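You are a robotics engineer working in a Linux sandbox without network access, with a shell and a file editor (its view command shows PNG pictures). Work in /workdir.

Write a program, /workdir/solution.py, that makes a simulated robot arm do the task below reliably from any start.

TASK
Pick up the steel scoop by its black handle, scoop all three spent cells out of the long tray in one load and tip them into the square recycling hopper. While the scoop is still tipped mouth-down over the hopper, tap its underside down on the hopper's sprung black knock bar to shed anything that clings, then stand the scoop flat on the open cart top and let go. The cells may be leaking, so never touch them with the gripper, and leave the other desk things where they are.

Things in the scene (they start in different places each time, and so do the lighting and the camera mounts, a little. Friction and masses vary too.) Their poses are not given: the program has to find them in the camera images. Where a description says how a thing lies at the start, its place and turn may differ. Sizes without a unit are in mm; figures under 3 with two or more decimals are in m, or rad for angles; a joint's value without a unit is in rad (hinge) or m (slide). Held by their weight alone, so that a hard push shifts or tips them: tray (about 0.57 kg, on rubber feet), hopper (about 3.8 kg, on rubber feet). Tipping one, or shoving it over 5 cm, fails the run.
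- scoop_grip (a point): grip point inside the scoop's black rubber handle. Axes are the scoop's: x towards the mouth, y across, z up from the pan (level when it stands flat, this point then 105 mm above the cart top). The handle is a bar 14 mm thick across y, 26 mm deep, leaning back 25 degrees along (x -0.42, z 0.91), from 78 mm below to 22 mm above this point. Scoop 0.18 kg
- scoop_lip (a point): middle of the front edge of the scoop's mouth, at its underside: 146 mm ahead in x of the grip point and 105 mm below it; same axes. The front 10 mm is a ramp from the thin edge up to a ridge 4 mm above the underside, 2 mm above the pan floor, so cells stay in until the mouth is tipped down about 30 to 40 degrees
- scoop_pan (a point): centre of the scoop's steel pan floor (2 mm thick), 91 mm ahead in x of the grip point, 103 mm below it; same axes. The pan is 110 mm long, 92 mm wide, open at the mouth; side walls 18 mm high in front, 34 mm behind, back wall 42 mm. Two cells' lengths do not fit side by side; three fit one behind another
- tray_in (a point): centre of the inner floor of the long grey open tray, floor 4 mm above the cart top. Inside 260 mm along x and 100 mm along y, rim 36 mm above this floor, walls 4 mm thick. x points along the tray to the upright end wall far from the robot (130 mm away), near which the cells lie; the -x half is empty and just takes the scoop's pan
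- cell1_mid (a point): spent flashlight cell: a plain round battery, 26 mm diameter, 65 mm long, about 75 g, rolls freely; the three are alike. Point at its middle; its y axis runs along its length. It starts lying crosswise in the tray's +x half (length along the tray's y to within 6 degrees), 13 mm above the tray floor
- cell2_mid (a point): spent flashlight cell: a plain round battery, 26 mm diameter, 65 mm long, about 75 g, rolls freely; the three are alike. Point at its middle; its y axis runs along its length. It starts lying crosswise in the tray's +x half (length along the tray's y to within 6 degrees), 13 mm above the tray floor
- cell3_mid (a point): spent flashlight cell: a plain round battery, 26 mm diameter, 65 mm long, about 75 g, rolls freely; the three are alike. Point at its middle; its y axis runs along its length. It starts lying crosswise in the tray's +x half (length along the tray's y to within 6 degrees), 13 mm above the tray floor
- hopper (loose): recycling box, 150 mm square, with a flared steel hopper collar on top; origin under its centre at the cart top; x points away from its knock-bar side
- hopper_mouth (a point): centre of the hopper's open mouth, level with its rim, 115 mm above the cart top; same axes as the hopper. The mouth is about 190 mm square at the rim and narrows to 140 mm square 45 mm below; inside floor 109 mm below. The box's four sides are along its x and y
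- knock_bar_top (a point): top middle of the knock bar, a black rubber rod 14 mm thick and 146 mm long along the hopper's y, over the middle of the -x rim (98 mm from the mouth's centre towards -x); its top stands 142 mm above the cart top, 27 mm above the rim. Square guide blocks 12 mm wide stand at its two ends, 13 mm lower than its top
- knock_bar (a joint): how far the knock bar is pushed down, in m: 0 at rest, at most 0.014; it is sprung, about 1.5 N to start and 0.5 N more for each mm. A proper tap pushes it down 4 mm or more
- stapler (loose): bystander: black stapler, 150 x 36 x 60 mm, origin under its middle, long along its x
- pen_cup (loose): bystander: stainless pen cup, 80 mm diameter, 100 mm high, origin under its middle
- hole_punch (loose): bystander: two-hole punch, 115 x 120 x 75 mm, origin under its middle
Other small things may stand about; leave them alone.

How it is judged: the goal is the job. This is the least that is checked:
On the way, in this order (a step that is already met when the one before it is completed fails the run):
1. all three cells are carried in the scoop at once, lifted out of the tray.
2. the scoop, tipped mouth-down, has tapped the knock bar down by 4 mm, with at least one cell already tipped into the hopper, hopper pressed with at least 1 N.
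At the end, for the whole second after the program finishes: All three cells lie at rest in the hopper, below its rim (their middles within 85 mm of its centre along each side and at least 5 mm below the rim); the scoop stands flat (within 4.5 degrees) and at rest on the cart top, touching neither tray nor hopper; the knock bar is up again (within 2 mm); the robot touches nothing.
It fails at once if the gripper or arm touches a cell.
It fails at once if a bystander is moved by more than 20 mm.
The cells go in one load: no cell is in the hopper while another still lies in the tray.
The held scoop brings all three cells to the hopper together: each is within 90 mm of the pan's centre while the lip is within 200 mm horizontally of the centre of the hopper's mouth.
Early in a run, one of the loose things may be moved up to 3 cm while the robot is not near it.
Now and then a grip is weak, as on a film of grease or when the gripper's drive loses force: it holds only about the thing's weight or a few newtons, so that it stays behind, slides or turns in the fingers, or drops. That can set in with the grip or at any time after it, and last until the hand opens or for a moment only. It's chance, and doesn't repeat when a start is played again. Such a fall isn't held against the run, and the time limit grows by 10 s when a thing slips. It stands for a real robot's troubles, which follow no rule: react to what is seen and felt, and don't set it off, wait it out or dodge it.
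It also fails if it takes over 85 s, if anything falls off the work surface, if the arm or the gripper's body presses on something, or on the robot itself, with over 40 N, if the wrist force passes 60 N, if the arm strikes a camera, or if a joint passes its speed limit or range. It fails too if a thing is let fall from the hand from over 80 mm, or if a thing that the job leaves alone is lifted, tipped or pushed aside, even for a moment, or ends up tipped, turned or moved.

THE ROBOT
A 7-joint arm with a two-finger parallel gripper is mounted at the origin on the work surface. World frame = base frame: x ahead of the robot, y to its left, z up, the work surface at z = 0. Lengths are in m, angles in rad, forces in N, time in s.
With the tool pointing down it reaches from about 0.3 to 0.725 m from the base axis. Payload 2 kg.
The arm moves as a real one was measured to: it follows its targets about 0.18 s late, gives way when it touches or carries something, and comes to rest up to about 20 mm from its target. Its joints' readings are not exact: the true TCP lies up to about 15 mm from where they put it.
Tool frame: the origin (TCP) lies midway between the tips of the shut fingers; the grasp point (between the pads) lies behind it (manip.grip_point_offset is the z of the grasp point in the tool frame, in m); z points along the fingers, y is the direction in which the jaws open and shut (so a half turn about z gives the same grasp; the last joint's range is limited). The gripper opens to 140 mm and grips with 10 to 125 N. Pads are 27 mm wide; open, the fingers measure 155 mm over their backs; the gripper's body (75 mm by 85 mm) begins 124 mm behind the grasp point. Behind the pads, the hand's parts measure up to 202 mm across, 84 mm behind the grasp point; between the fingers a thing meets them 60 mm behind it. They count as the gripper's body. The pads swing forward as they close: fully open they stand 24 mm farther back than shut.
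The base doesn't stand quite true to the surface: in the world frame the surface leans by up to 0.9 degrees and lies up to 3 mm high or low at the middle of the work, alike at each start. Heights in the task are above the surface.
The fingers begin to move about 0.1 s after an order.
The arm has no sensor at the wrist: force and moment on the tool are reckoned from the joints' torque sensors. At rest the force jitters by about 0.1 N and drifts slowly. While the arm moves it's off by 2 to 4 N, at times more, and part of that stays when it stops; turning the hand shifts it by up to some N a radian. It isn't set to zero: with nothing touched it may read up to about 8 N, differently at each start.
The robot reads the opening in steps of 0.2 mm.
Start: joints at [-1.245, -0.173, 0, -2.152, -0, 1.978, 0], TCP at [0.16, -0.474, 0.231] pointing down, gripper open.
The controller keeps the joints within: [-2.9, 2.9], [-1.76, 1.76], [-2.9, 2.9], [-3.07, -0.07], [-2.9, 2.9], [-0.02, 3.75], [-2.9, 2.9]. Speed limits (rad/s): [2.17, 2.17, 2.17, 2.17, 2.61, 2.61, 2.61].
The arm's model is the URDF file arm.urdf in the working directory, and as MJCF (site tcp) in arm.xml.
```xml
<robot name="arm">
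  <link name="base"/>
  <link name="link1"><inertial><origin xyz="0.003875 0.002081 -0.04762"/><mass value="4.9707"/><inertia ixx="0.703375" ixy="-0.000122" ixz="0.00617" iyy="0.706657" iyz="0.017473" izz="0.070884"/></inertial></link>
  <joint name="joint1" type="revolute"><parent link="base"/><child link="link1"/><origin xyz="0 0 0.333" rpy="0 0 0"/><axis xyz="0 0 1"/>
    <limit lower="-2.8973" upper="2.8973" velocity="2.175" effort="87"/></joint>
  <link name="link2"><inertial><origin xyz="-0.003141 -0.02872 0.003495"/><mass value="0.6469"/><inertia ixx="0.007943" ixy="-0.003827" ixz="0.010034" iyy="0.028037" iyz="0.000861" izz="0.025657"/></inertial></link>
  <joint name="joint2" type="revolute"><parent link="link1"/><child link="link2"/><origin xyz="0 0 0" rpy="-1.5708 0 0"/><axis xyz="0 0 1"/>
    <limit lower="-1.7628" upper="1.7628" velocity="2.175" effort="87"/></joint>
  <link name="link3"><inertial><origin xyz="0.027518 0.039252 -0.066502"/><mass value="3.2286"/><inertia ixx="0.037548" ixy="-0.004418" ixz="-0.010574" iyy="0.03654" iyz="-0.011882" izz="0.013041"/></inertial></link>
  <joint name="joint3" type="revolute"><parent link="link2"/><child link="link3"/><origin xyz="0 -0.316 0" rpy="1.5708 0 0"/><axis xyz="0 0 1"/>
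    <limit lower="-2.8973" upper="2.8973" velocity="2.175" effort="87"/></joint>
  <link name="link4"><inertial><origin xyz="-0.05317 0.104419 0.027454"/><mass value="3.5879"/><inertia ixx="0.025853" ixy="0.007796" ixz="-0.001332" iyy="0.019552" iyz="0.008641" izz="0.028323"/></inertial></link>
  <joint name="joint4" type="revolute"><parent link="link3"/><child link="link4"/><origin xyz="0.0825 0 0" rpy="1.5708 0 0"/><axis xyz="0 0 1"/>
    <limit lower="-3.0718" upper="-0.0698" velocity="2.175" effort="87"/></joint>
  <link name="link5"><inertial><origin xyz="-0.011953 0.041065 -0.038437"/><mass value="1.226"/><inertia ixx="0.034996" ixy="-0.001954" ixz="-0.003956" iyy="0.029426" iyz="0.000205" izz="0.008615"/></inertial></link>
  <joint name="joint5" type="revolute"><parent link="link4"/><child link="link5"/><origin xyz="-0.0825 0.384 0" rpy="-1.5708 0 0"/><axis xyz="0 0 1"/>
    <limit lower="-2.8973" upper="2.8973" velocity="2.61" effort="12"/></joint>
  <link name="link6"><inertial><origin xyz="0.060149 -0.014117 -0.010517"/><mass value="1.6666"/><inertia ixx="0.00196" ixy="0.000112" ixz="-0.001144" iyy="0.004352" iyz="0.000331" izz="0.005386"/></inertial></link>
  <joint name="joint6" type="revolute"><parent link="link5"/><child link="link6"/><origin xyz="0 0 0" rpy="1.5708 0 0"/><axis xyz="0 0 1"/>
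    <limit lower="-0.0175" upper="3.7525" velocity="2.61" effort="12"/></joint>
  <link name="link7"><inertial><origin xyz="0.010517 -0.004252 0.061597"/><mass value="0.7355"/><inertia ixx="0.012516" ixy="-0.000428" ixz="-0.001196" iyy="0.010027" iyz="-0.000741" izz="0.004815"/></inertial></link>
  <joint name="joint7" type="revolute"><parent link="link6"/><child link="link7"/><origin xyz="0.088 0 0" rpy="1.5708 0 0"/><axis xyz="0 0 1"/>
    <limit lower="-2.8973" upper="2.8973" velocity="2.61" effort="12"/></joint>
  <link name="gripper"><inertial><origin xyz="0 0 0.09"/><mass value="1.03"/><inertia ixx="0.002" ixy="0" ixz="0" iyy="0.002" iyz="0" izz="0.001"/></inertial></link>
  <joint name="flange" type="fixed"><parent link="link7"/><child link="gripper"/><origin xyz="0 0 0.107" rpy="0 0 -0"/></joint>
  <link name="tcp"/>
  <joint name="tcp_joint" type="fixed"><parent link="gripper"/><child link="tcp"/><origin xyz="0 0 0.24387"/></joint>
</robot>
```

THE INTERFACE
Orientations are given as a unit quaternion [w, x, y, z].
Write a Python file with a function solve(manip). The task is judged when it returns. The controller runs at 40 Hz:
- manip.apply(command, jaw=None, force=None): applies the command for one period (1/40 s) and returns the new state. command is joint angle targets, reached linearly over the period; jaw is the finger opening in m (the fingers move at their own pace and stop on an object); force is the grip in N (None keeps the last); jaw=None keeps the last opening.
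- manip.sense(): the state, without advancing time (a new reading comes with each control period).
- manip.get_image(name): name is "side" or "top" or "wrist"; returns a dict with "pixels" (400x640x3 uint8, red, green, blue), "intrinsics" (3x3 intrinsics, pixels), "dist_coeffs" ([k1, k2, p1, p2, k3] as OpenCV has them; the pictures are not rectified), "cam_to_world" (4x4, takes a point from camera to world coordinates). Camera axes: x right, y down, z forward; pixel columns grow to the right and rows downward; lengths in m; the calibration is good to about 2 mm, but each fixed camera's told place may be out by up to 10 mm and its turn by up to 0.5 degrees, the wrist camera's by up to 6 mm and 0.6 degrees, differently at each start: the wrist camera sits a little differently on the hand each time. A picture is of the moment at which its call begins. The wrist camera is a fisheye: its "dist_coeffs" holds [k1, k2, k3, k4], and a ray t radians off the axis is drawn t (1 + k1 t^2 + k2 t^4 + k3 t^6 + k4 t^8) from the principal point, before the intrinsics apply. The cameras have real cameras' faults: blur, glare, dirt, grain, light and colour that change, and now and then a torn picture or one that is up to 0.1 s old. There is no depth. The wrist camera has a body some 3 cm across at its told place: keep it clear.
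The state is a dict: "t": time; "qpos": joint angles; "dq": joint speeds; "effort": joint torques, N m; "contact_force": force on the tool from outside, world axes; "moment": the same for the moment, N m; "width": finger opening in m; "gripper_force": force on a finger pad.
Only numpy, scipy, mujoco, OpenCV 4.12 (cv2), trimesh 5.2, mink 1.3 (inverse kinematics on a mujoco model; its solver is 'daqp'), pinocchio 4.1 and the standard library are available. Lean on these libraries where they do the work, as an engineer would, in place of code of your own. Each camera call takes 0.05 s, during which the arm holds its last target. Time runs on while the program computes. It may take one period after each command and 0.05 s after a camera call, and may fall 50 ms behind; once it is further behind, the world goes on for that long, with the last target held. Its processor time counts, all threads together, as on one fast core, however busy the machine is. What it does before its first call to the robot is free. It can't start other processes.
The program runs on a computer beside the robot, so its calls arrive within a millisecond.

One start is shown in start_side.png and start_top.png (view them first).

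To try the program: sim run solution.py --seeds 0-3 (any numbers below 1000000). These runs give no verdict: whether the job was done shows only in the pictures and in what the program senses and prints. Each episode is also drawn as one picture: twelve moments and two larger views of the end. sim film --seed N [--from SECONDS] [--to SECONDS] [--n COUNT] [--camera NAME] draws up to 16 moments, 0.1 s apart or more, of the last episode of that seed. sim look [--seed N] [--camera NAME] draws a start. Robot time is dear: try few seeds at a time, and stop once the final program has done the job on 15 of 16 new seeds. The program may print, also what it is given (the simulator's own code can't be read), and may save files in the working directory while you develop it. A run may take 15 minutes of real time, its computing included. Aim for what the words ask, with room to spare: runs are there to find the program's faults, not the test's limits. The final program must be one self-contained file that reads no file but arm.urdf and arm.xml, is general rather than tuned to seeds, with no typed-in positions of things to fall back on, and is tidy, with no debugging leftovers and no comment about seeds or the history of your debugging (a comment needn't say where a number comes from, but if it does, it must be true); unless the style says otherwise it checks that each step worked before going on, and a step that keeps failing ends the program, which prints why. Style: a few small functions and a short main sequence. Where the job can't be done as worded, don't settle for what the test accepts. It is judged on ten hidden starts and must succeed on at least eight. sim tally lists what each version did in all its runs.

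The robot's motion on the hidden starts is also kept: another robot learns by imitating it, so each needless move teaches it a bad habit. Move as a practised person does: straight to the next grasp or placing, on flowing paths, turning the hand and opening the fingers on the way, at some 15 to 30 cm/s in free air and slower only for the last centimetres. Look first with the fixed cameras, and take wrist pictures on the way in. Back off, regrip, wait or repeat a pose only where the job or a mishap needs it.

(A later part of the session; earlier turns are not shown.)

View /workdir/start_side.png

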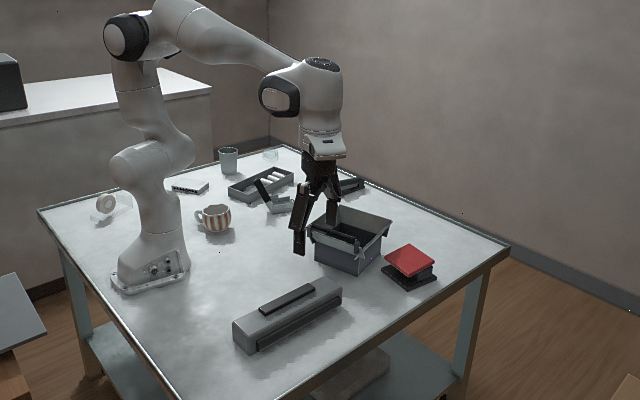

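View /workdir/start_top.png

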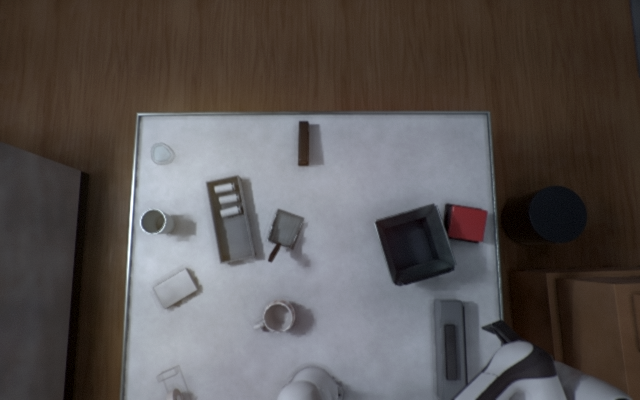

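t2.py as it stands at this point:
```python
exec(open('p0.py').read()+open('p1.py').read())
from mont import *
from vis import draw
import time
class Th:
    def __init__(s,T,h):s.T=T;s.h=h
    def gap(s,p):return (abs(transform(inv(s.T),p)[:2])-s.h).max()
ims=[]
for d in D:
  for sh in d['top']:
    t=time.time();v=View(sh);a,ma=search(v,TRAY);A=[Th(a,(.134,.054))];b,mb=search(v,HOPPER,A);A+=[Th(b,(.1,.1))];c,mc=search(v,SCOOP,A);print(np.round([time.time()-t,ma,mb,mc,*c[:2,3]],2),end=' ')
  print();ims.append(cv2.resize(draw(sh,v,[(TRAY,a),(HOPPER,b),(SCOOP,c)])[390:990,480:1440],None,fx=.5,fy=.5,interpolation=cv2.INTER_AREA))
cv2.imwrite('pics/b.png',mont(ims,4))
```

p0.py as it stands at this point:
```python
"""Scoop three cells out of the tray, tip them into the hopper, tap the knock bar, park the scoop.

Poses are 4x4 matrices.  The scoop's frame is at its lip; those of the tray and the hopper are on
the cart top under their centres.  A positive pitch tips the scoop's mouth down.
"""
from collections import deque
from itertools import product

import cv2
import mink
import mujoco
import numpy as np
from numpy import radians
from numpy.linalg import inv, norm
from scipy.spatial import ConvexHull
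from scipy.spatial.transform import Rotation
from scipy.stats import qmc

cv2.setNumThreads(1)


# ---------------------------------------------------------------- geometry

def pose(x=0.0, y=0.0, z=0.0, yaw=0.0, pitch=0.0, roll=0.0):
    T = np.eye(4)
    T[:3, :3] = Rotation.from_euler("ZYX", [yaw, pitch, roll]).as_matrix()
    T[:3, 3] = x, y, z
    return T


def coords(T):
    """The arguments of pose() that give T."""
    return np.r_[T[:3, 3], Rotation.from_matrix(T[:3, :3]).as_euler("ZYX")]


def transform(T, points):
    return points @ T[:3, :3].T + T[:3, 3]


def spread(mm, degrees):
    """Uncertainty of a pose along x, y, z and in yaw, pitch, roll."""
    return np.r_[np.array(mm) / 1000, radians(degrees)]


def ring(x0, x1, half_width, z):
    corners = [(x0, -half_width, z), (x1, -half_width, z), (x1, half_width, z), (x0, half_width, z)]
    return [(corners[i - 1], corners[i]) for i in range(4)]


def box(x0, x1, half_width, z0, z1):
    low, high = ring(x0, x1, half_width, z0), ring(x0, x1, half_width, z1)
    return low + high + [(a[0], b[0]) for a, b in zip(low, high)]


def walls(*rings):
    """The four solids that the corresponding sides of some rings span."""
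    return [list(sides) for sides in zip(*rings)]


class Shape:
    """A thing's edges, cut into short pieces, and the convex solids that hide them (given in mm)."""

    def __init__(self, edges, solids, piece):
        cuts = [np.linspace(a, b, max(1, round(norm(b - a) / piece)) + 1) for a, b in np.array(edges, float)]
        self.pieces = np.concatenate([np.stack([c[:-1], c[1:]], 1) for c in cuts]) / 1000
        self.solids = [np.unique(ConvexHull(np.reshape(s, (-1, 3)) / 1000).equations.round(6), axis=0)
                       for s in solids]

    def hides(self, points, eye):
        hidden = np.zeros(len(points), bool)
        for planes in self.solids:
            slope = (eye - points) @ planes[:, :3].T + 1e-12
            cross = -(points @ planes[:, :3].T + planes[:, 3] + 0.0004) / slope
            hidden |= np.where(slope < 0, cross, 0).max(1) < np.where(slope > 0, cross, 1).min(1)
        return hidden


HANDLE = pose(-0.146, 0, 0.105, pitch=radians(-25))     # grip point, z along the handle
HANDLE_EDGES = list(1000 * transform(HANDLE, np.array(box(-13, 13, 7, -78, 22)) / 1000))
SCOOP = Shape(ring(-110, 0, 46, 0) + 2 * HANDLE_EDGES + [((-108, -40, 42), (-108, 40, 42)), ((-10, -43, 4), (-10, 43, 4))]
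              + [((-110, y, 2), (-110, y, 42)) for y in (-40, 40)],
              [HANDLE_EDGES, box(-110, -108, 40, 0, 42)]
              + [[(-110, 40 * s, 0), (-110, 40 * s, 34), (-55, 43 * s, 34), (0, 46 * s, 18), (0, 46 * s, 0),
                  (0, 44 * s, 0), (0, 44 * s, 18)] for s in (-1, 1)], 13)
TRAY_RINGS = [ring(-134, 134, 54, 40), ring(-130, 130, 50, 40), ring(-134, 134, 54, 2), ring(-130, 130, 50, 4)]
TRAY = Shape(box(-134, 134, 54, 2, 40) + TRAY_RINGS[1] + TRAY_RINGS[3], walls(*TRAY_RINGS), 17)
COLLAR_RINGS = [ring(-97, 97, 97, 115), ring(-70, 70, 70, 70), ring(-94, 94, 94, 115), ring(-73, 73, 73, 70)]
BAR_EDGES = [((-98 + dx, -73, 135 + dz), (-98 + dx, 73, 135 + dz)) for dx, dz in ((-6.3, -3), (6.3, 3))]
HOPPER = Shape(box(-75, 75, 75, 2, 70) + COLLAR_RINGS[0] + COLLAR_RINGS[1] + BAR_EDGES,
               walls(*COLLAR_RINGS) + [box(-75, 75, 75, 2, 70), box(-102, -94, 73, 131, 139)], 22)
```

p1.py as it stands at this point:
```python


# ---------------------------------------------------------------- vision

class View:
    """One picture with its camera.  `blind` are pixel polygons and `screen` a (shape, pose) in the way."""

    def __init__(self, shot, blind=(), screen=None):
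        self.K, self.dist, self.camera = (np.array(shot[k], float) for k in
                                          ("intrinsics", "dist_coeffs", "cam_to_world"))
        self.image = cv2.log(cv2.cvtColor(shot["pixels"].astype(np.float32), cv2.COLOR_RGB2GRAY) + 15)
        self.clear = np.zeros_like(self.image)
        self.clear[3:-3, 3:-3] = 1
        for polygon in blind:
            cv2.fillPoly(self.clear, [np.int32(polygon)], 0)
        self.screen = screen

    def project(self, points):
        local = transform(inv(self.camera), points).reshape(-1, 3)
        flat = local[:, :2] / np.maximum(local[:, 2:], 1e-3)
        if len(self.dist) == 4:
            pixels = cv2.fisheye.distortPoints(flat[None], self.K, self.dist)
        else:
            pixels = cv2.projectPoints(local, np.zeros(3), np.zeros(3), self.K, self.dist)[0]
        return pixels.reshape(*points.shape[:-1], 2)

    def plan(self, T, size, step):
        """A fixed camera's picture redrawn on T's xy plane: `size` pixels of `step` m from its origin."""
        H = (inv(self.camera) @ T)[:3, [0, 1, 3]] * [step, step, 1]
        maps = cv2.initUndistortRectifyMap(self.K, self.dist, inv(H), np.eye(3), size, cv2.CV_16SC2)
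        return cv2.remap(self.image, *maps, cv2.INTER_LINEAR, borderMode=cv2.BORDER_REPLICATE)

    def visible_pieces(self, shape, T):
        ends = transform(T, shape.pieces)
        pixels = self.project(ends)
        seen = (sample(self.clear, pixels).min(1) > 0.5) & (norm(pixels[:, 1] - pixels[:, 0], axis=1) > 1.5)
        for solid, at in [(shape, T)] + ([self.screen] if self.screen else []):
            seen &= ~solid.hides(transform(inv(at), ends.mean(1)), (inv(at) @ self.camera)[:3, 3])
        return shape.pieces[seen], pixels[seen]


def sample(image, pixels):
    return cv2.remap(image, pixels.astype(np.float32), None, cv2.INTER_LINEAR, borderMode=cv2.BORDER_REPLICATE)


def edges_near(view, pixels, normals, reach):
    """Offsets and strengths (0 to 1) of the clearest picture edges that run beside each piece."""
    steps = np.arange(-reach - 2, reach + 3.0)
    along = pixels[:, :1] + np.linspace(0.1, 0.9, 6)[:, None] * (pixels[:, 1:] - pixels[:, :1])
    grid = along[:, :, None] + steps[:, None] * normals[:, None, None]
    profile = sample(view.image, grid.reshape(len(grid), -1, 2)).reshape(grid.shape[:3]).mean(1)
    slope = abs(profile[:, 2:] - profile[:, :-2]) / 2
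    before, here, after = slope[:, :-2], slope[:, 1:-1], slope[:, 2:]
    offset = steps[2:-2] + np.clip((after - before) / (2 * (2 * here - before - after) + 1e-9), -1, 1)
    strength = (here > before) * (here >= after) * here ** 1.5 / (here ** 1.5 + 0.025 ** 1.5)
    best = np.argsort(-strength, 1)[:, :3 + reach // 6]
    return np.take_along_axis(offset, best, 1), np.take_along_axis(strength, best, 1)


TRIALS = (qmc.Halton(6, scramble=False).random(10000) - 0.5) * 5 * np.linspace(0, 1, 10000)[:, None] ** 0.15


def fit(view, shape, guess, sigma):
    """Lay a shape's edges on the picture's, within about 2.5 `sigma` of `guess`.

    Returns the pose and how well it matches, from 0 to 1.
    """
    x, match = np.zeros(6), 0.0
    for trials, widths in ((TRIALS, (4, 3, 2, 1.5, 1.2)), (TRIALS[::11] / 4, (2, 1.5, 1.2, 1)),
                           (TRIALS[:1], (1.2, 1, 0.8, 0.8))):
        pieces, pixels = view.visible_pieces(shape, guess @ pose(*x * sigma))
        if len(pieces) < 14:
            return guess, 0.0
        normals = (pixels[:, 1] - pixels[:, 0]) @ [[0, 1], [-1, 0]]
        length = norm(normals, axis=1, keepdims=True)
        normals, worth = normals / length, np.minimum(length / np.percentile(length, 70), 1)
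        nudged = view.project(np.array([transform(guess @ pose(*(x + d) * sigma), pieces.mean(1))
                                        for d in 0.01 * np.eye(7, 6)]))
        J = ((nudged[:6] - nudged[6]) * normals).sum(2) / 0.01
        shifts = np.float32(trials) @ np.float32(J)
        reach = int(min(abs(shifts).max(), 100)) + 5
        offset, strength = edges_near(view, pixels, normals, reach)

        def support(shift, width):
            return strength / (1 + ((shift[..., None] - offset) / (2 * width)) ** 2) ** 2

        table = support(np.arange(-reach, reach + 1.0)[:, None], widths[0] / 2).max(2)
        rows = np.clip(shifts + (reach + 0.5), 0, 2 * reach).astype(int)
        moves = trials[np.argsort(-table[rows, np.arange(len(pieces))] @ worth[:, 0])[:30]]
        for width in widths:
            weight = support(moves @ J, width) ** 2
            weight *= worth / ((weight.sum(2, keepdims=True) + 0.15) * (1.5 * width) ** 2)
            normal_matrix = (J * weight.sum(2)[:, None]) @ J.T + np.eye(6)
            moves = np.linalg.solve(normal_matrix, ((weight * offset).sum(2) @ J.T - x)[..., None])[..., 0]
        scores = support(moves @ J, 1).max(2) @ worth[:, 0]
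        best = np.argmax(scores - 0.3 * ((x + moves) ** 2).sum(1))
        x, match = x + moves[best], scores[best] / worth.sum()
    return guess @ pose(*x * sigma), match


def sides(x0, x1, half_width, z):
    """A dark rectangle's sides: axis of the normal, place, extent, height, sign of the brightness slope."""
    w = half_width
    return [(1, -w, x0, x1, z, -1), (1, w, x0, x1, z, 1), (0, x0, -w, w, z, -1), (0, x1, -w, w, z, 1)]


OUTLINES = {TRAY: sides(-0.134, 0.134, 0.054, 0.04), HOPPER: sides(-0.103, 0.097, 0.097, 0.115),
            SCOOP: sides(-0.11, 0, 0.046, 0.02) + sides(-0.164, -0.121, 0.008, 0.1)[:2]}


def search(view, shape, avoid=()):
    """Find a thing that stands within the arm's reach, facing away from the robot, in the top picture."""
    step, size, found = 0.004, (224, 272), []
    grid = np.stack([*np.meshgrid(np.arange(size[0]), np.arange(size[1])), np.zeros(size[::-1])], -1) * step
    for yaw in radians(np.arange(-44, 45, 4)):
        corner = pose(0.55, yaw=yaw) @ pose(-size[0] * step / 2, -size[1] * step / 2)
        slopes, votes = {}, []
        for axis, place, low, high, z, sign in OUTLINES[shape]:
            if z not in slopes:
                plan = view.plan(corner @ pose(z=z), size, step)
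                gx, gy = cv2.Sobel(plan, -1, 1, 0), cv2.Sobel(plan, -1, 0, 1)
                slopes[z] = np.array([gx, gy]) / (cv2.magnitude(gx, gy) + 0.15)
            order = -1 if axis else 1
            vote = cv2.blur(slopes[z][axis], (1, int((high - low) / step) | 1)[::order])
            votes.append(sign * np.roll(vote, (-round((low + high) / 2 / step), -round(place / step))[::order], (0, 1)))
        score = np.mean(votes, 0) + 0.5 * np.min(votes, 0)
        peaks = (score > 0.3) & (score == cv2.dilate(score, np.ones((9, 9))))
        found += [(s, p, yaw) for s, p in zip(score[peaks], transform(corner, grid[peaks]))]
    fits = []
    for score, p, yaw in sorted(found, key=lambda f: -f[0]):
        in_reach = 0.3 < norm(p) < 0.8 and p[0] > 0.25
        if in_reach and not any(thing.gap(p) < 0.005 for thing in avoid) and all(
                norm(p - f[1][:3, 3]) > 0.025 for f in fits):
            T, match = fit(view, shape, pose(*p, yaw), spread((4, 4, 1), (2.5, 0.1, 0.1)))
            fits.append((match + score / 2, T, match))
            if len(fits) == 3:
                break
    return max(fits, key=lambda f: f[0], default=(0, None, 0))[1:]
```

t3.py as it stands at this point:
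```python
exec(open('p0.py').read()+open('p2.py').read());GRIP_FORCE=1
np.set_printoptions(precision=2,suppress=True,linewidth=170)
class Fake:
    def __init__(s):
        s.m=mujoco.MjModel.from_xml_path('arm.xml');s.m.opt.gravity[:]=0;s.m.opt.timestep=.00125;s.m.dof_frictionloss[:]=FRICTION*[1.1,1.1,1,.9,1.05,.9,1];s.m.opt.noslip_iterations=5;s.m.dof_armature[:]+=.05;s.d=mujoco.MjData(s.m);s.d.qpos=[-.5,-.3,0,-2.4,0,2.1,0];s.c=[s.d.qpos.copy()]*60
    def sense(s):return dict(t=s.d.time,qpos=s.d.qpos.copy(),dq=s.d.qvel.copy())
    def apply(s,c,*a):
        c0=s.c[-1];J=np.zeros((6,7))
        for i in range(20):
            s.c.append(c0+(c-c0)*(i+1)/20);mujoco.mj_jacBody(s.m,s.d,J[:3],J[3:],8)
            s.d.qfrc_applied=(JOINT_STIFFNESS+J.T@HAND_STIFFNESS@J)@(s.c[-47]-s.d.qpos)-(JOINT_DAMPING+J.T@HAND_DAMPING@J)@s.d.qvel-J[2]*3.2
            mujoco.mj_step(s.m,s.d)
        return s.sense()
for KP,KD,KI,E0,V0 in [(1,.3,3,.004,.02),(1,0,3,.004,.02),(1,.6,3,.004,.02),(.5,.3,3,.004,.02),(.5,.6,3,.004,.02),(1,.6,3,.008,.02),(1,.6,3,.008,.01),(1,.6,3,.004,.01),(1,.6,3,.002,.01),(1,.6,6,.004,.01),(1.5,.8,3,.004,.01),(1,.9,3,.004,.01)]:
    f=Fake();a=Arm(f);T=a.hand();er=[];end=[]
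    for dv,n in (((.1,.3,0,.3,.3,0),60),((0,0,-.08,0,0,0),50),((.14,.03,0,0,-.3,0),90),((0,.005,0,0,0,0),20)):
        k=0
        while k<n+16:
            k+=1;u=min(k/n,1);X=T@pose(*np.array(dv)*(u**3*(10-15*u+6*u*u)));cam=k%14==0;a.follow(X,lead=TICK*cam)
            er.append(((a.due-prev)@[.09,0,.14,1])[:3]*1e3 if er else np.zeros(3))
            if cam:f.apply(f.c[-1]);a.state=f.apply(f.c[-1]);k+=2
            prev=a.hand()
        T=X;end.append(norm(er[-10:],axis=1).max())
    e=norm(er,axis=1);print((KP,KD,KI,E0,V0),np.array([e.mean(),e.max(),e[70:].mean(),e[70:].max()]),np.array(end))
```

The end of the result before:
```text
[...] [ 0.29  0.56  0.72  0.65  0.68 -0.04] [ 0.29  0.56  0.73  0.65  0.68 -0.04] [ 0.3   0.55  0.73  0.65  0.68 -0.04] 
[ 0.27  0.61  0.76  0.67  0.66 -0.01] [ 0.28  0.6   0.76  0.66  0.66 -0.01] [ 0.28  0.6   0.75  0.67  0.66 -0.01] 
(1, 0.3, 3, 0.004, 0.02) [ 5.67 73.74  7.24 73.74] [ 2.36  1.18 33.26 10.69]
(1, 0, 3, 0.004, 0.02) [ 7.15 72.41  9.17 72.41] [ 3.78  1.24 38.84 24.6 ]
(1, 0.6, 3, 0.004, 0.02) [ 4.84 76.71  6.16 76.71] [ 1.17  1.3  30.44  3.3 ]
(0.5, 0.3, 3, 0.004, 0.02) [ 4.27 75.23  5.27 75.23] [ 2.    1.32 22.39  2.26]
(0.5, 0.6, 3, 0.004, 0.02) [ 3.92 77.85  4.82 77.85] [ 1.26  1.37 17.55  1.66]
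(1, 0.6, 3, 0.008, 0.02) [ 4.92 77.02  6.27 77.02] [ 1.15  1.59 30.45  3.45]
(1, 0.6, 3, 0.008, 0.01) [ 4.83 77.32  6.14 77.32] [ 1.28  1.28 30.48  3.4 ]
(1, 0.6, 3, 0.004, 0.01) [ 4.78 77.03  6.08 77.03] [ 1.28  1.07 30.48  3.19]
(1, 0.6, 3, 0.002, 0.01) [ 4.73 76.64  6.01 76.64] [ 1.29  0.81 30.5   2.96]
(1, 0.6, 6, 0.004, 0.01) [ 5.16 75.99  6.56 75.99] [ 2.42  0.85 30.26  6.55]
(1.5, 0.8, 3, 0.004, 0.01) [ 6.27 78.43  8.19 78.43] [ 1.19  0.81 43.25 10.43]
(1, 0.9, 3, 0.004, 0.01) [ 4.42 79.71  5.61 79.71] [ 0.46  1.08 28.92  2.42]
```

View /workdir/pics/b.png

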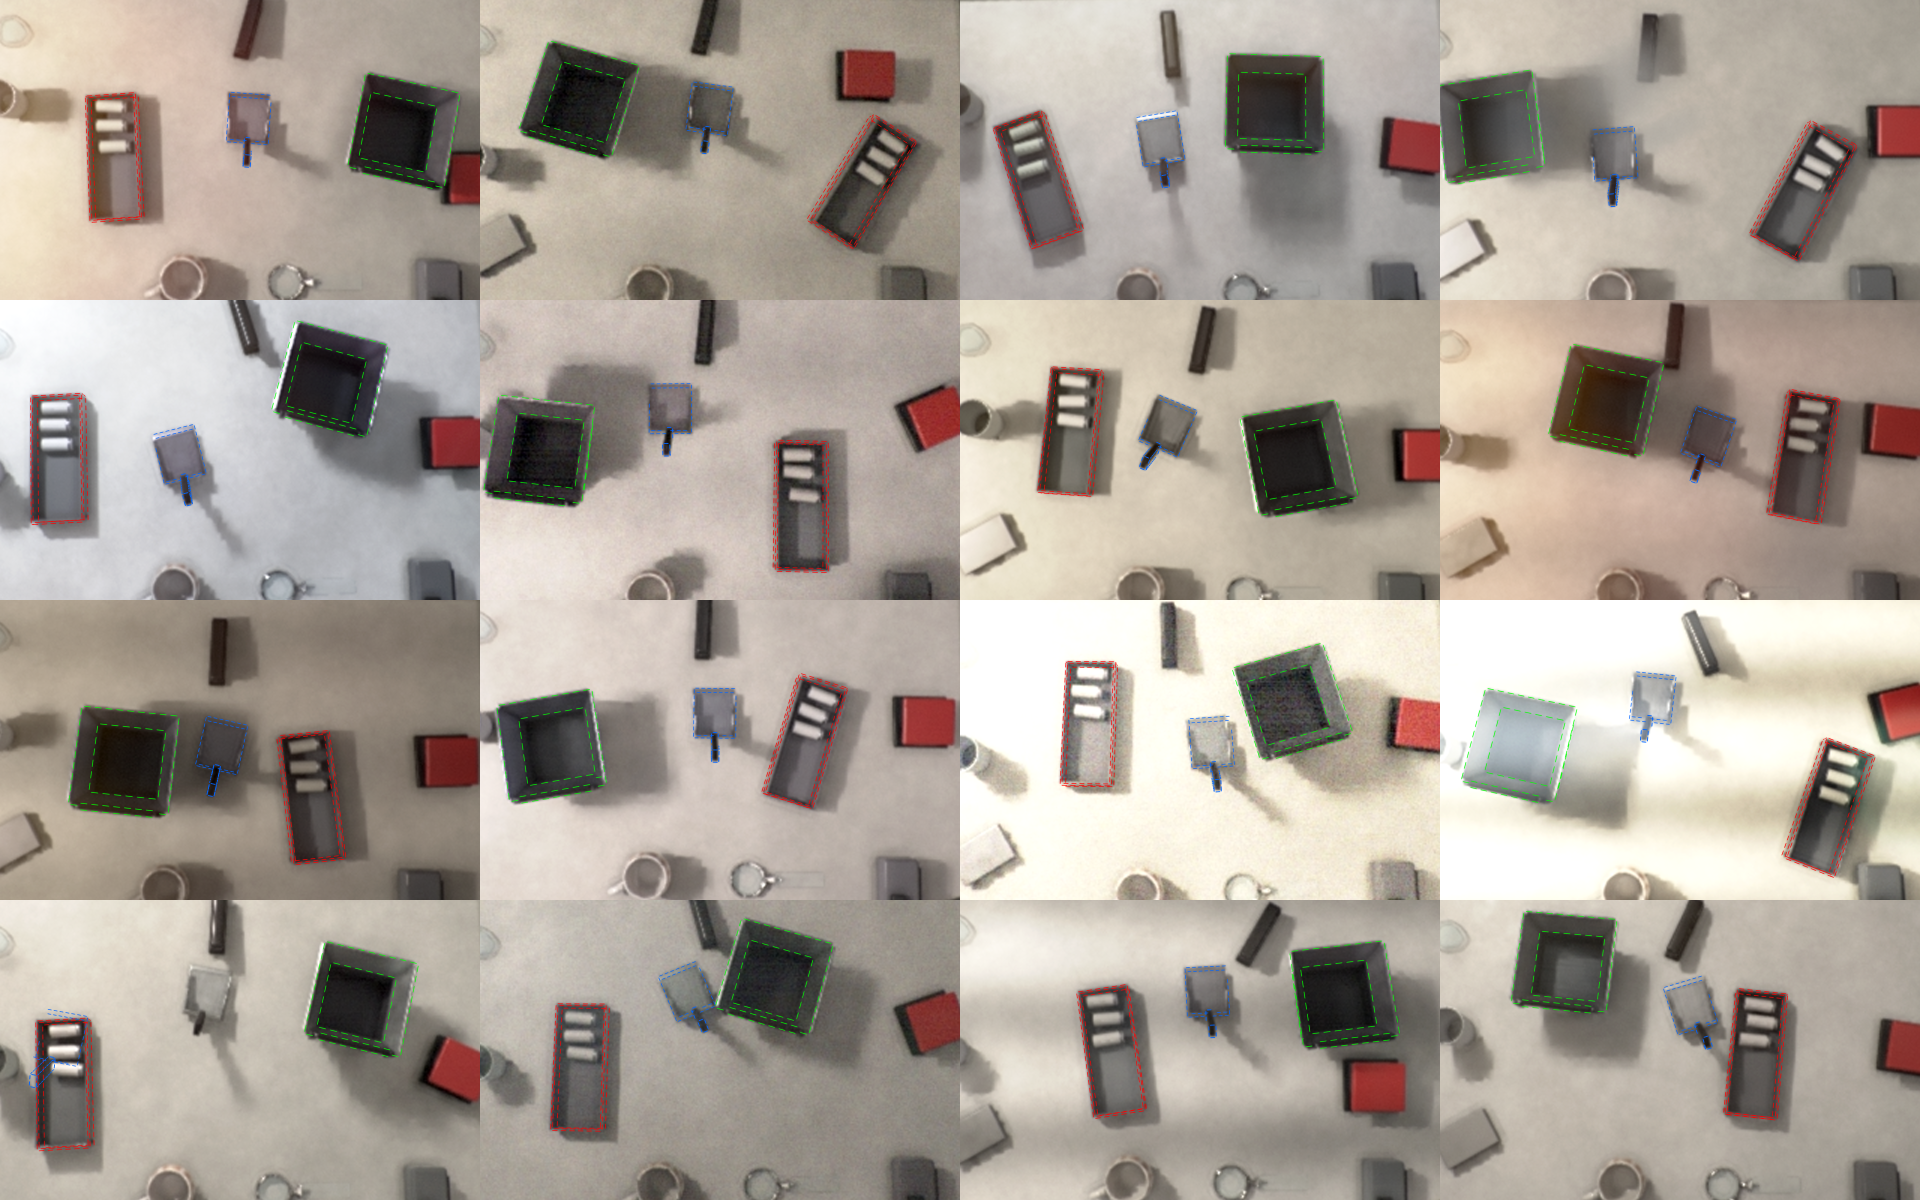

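```bash
cd /workdir; cat > ed.py <<'E'
def rep(f,*pairs):
    s=open(f).read()
    for a,b in zip(pairs[::2],pairs[1::2]):
        assert s.count(a)>=1,a
        s=s.replace(a,b)
    open(f,'w').write(s)
E
python3 - <<'E'
from ed import rep
rep('p0.py','''    """A thing's edges, cut into short pieces, and the convex solids that hide them (given in mm)."""

    def __init__(self, edges, solids, piece):
''','''    """A thing's edges, cut into short pieces, the convex solids that hide them, and its black part (in mm)."""

    def __init__(self, edges, solids, piece, black=()):
        self.black = np.reshape(black, (-1, 3)) / 1000
''','2 * HANDLE_EDGES','HANDLE_EDGES','for s in (-1, 1)], 13)','for s in (-1, 1)], 11, black=HANDLE_EDGES)')
rep('p1.py','def edges_near(view, pixels, normals, reach):','''def polarity(view, shape, T, pixels, normals):
    """For each piece, the sign of the brightness slope if it borders the shape's black part, else 0."""
    if not len(shape.black):
        return np.zeros((len(pixels), 1))
    hull = cv2.convexHull(np.float32(view.project(transform(T, shape.black))))
    return np.array([[cv2.pointPolygonTest(hull, p - n, False) - cv2.pointPolygonTest(hull, p + n, False)]
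                     for p, n in zip(pixels.mean(1), normals)]) / 2


def edges_near(view, pixels, normals, signs, reach):''',
'''    slope = abs(profile[:, 2:] - profile[:, :-2]) / 2
''','''    slope = (profile[:, 2:] - profile[:, :-2]) / 2
    slope = np.where(signs, np.maximum(signs * slope / 2, 0), abs(slope))
''',
'''        normals, worth = normals / length, np.minimum(length / np.percentile(length, 70), 1)
''','''        normals /= length
        signs = polarity(view, shape, guess @ pose(*x * sigma), pixels, normals)
        worth = np.minimum(length / np.percentile(length, 70), 1) * (1 + abs(signs))
''','edges_near(view, pixels, normals, reach)','edges_near(view, pixels, normals, signs, reach)',
'''thing.gap(p) < 0.005''','thing.gap(middle) < 0.02',
'''        in_reach = 0.3 < norm(p) < 0.8 and p[0] > 0.25''','''        middle = transform(pose(*p, yaw), shape.pieces.mean((0, 1)))
        in_reach = 0.3 < norm(middle[:2]) < 0.8 and middle[0] > 0.25''','len(fits) == 3','len(fits) == 4 or match > 0.7',
'''score = np.mean(votes, 0) + 0.5 * np.min(votes, 0)''','''score = np.sqrt(np.maximum(votes, np.multiply(votes, -0.3))).mean(0) ** 2''','score > 0.3','score > 0.35','match + score / 2','match + score')
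E
python3 t.py | grep scoop; python3 t2.py; sed -i 's/(.14,.03,0,0,-.3,0)/(.1,.03,0,0,.1,0)/;s/(.1,.3,0,.3,.3,0)/(-.05,-.3,0,.3,.2,0)/' t3.py; python3 t3.py
```

```text
top scoop [595.8  79.    0.6   8.9   0.   -0. ] 0.81
s1 scoop [611.9  38.4   7.1   7.2  -1.2  -0.3] 0.66 0.017
s2 scoop [609.7  42.2   9.6   7.7  -0.5  -0. ] 0.68 0.018
s3 scoop [616.4 141.    4.   10.4   0.1  -0.1] 0.18 0.015
top scoop [675.1 -27.3  -0.2  -9.4  -0.   -0. ] 0.66
s1 scoop [680.3 -27.1   7.5  -8.7  -0.9   0.4] 0.72 0.02
s2 scoop [676.9 -23.7  11.   -8.   -0.2   0.3] 0.74 0.02
s3 scoop [680.1 -23.    7.   -7.7  -1.1   0.2] 0.72 0.016
top scoop [575.7 110.1  -0.4   4.6   0.1   0. ] 0.65
s1 scoop [590.6 119.6   8.4   4.3  -1.   -0.1] 0.67 0.018
s2 scoop [588.4 123.1  10.7   4.6  -1.   -0.2] 0.67 0.019
s3 scoop [594.3 125.5  -0.7   4.6  -0.1  -1.1] 0.64 0.017
[ 0.23  0.58  0.74  0.72  0.63 -0.03] [ 0.26  0.58  0.74  0.72  0.63 -0.03] [ 0.26  0.58  0.73  0.72  0.63 -0.03] 
[ 0.28  0.61  0.77  0.65  0.68 -0.03] [ 0.29  0.6   0.8   0.66  0.67 -0.03] [ 0.29  0.61  0.75  0.64  0.68 -0.02] 
[0.25 0.68 0.75 0.81 0.6  0.08] [0.24 0.68 0.75 0.82 0.6  0.08] [0.26 0.68 0.75 0.81 0.6  0.08] 
[0.35 0.57 0.68 0.65 0.58 0.11] [0.33 0.57 0.68 0.65 0.58 0.11] [0.33 0.58 0.68 0.66 0.58 0.11] 
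[0.29 0.52 0.67 0.76 0.56 0.11] [0.29 0.54 0.65 0.76 0.56 0.11] [0.29 0.53 0.68 0.76 0.56 0.11] 
[0.32 0.57 0.68 0.74 0.67 0.07] [0.29 0.56 0.69 0.74 0.67 0.07] [0.28 0.55 0.67 0.74 0.67 0.07] 
[0.28 0.59 0.66 0.71 0.63 0.04] [0.26 0.59 0.68 0.71 0.63 0.04] [0.28 0.59 0.69 0.71 0.63 0.04] 
[ 0.32  0.62  0.62  0.69  0.61 -0.09] [ 0.32  0.58  0.63  0.69  0.61 -0.09] [ 0.33  0.62  0.63  0.68  0.61 -0.09] 
[ 0.3   0.64  0.77  0.67  0.58 -0.02] [ 0.3   0.64  0.77  0.68  0.58 -0.02] [ 0.3   0.64  0.77  0.67  0.58 -0.02] 
[ 0.3   0.6   0.75  0.67  0.63 -0.02] [ 0.28  0.61  0.75  0.67  0.63 -0.02] [ 0.3   0.6   0.74  0.67  0.63 -0.02] 
[ 0.29  0.62  0.74  0.6   0.61 -0.04] [ 0.31  0.61  0.71  0.63  0.61 -0.04] [ 0.29  0.61  0.73  0.63  0.61 -0.04] 
[0.27 0.58 0.58 0.55 0.68 0.04] [0.3  0.59 0.61 0.48 0.68 0.04] [0.29 0.59 0.62 0.58 0.68 0.04] 
[0.31 0.62 0.75 0.65 0.7  0.03] [0.3  0.62 0.75 0.65 0.7  0.03] [0.32 0.61 0.75 0.65 0.7  0.03] 
[0.31 0.56 0.74 0.66 0.71 0.07] [0.34 0.57 0.7  0.65 0.71 0.07] [0.31 0.56 0.71 0.65 0.71 0.07] 
[ 0.32  0.56  0.72  0.64  0.68 -0.04] [ 0.32  0.56  0.73  0.63  0.68 -0.04] [ 0.29  0.55  0.73  0.63  0.68 -0.04] 
[ 0.29  0.6   0.76  0.58  0.65 -0.02] [ 0.27  0.6   0.76  0.58  0.65 -0.02] [ 0.28  0.6   0.75  0.58  0.65 -0.02] 
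(1, 0.3, 3, 0.004, 0.02) [1.25 3.45 1.15 2.22] [2.22 0.84 1.62 1.67]
(1, 0, 3, 0.004, 0.02) [1.49 4.91 1.29 2.8 ] [4.17 0.77 1.7  1.51]
(1, 0.6, 3, 0.004, 0.02) [1.15 3.64 1.05 2.22] [1.31 0.64 1.56 1.43]
(0.5, 0.3, 3, 0.004, 0.02) [1.43 4.2  1.37 2.8 ] [2.13 0.94 1.89 2.12]
(0.5, 0.6, 3, 0.004, 0.02) [1.33 4.07 1.24 2.4 ] [1.72 0.8  1.87 1.9 ]
(1, 0.6, 3, 0.008, 0.02) [1.32 3.7  1.26 2.48] [1.36 0.98 2.14 2.08]
(1, 0.6, 3, 0.008, 0.01) [1.03 3.56 0.89 1.83] [1.25 0.51 1.47 1.2 ]
(1, 0.6, 3, 0.004, 0.01) [0.98 3.55 0.83 1.71] [1.24 0.42 1.44 0.95]
(1, 0.6, 3, 0.002, 0.01) [0.91 3.54 0.74 1.57] [1.21 0.62 1.16 0.85]
(1, 0.6, 6, 0.004, 0.01) [0.99 3.56 0.83 1.92] [1.96 0.71 1.36 1.35]
(1.5, 0.8, 3, 0.004, 0.01) [0.92 3.54 0.74 1.76] [1.56 0.45 1.37 0.79]
(1, 0.9, 3, 0.004, 0.01) [0.94 3.45 0.81 1.68] [1.1  0.36 1.42 0.87]
```

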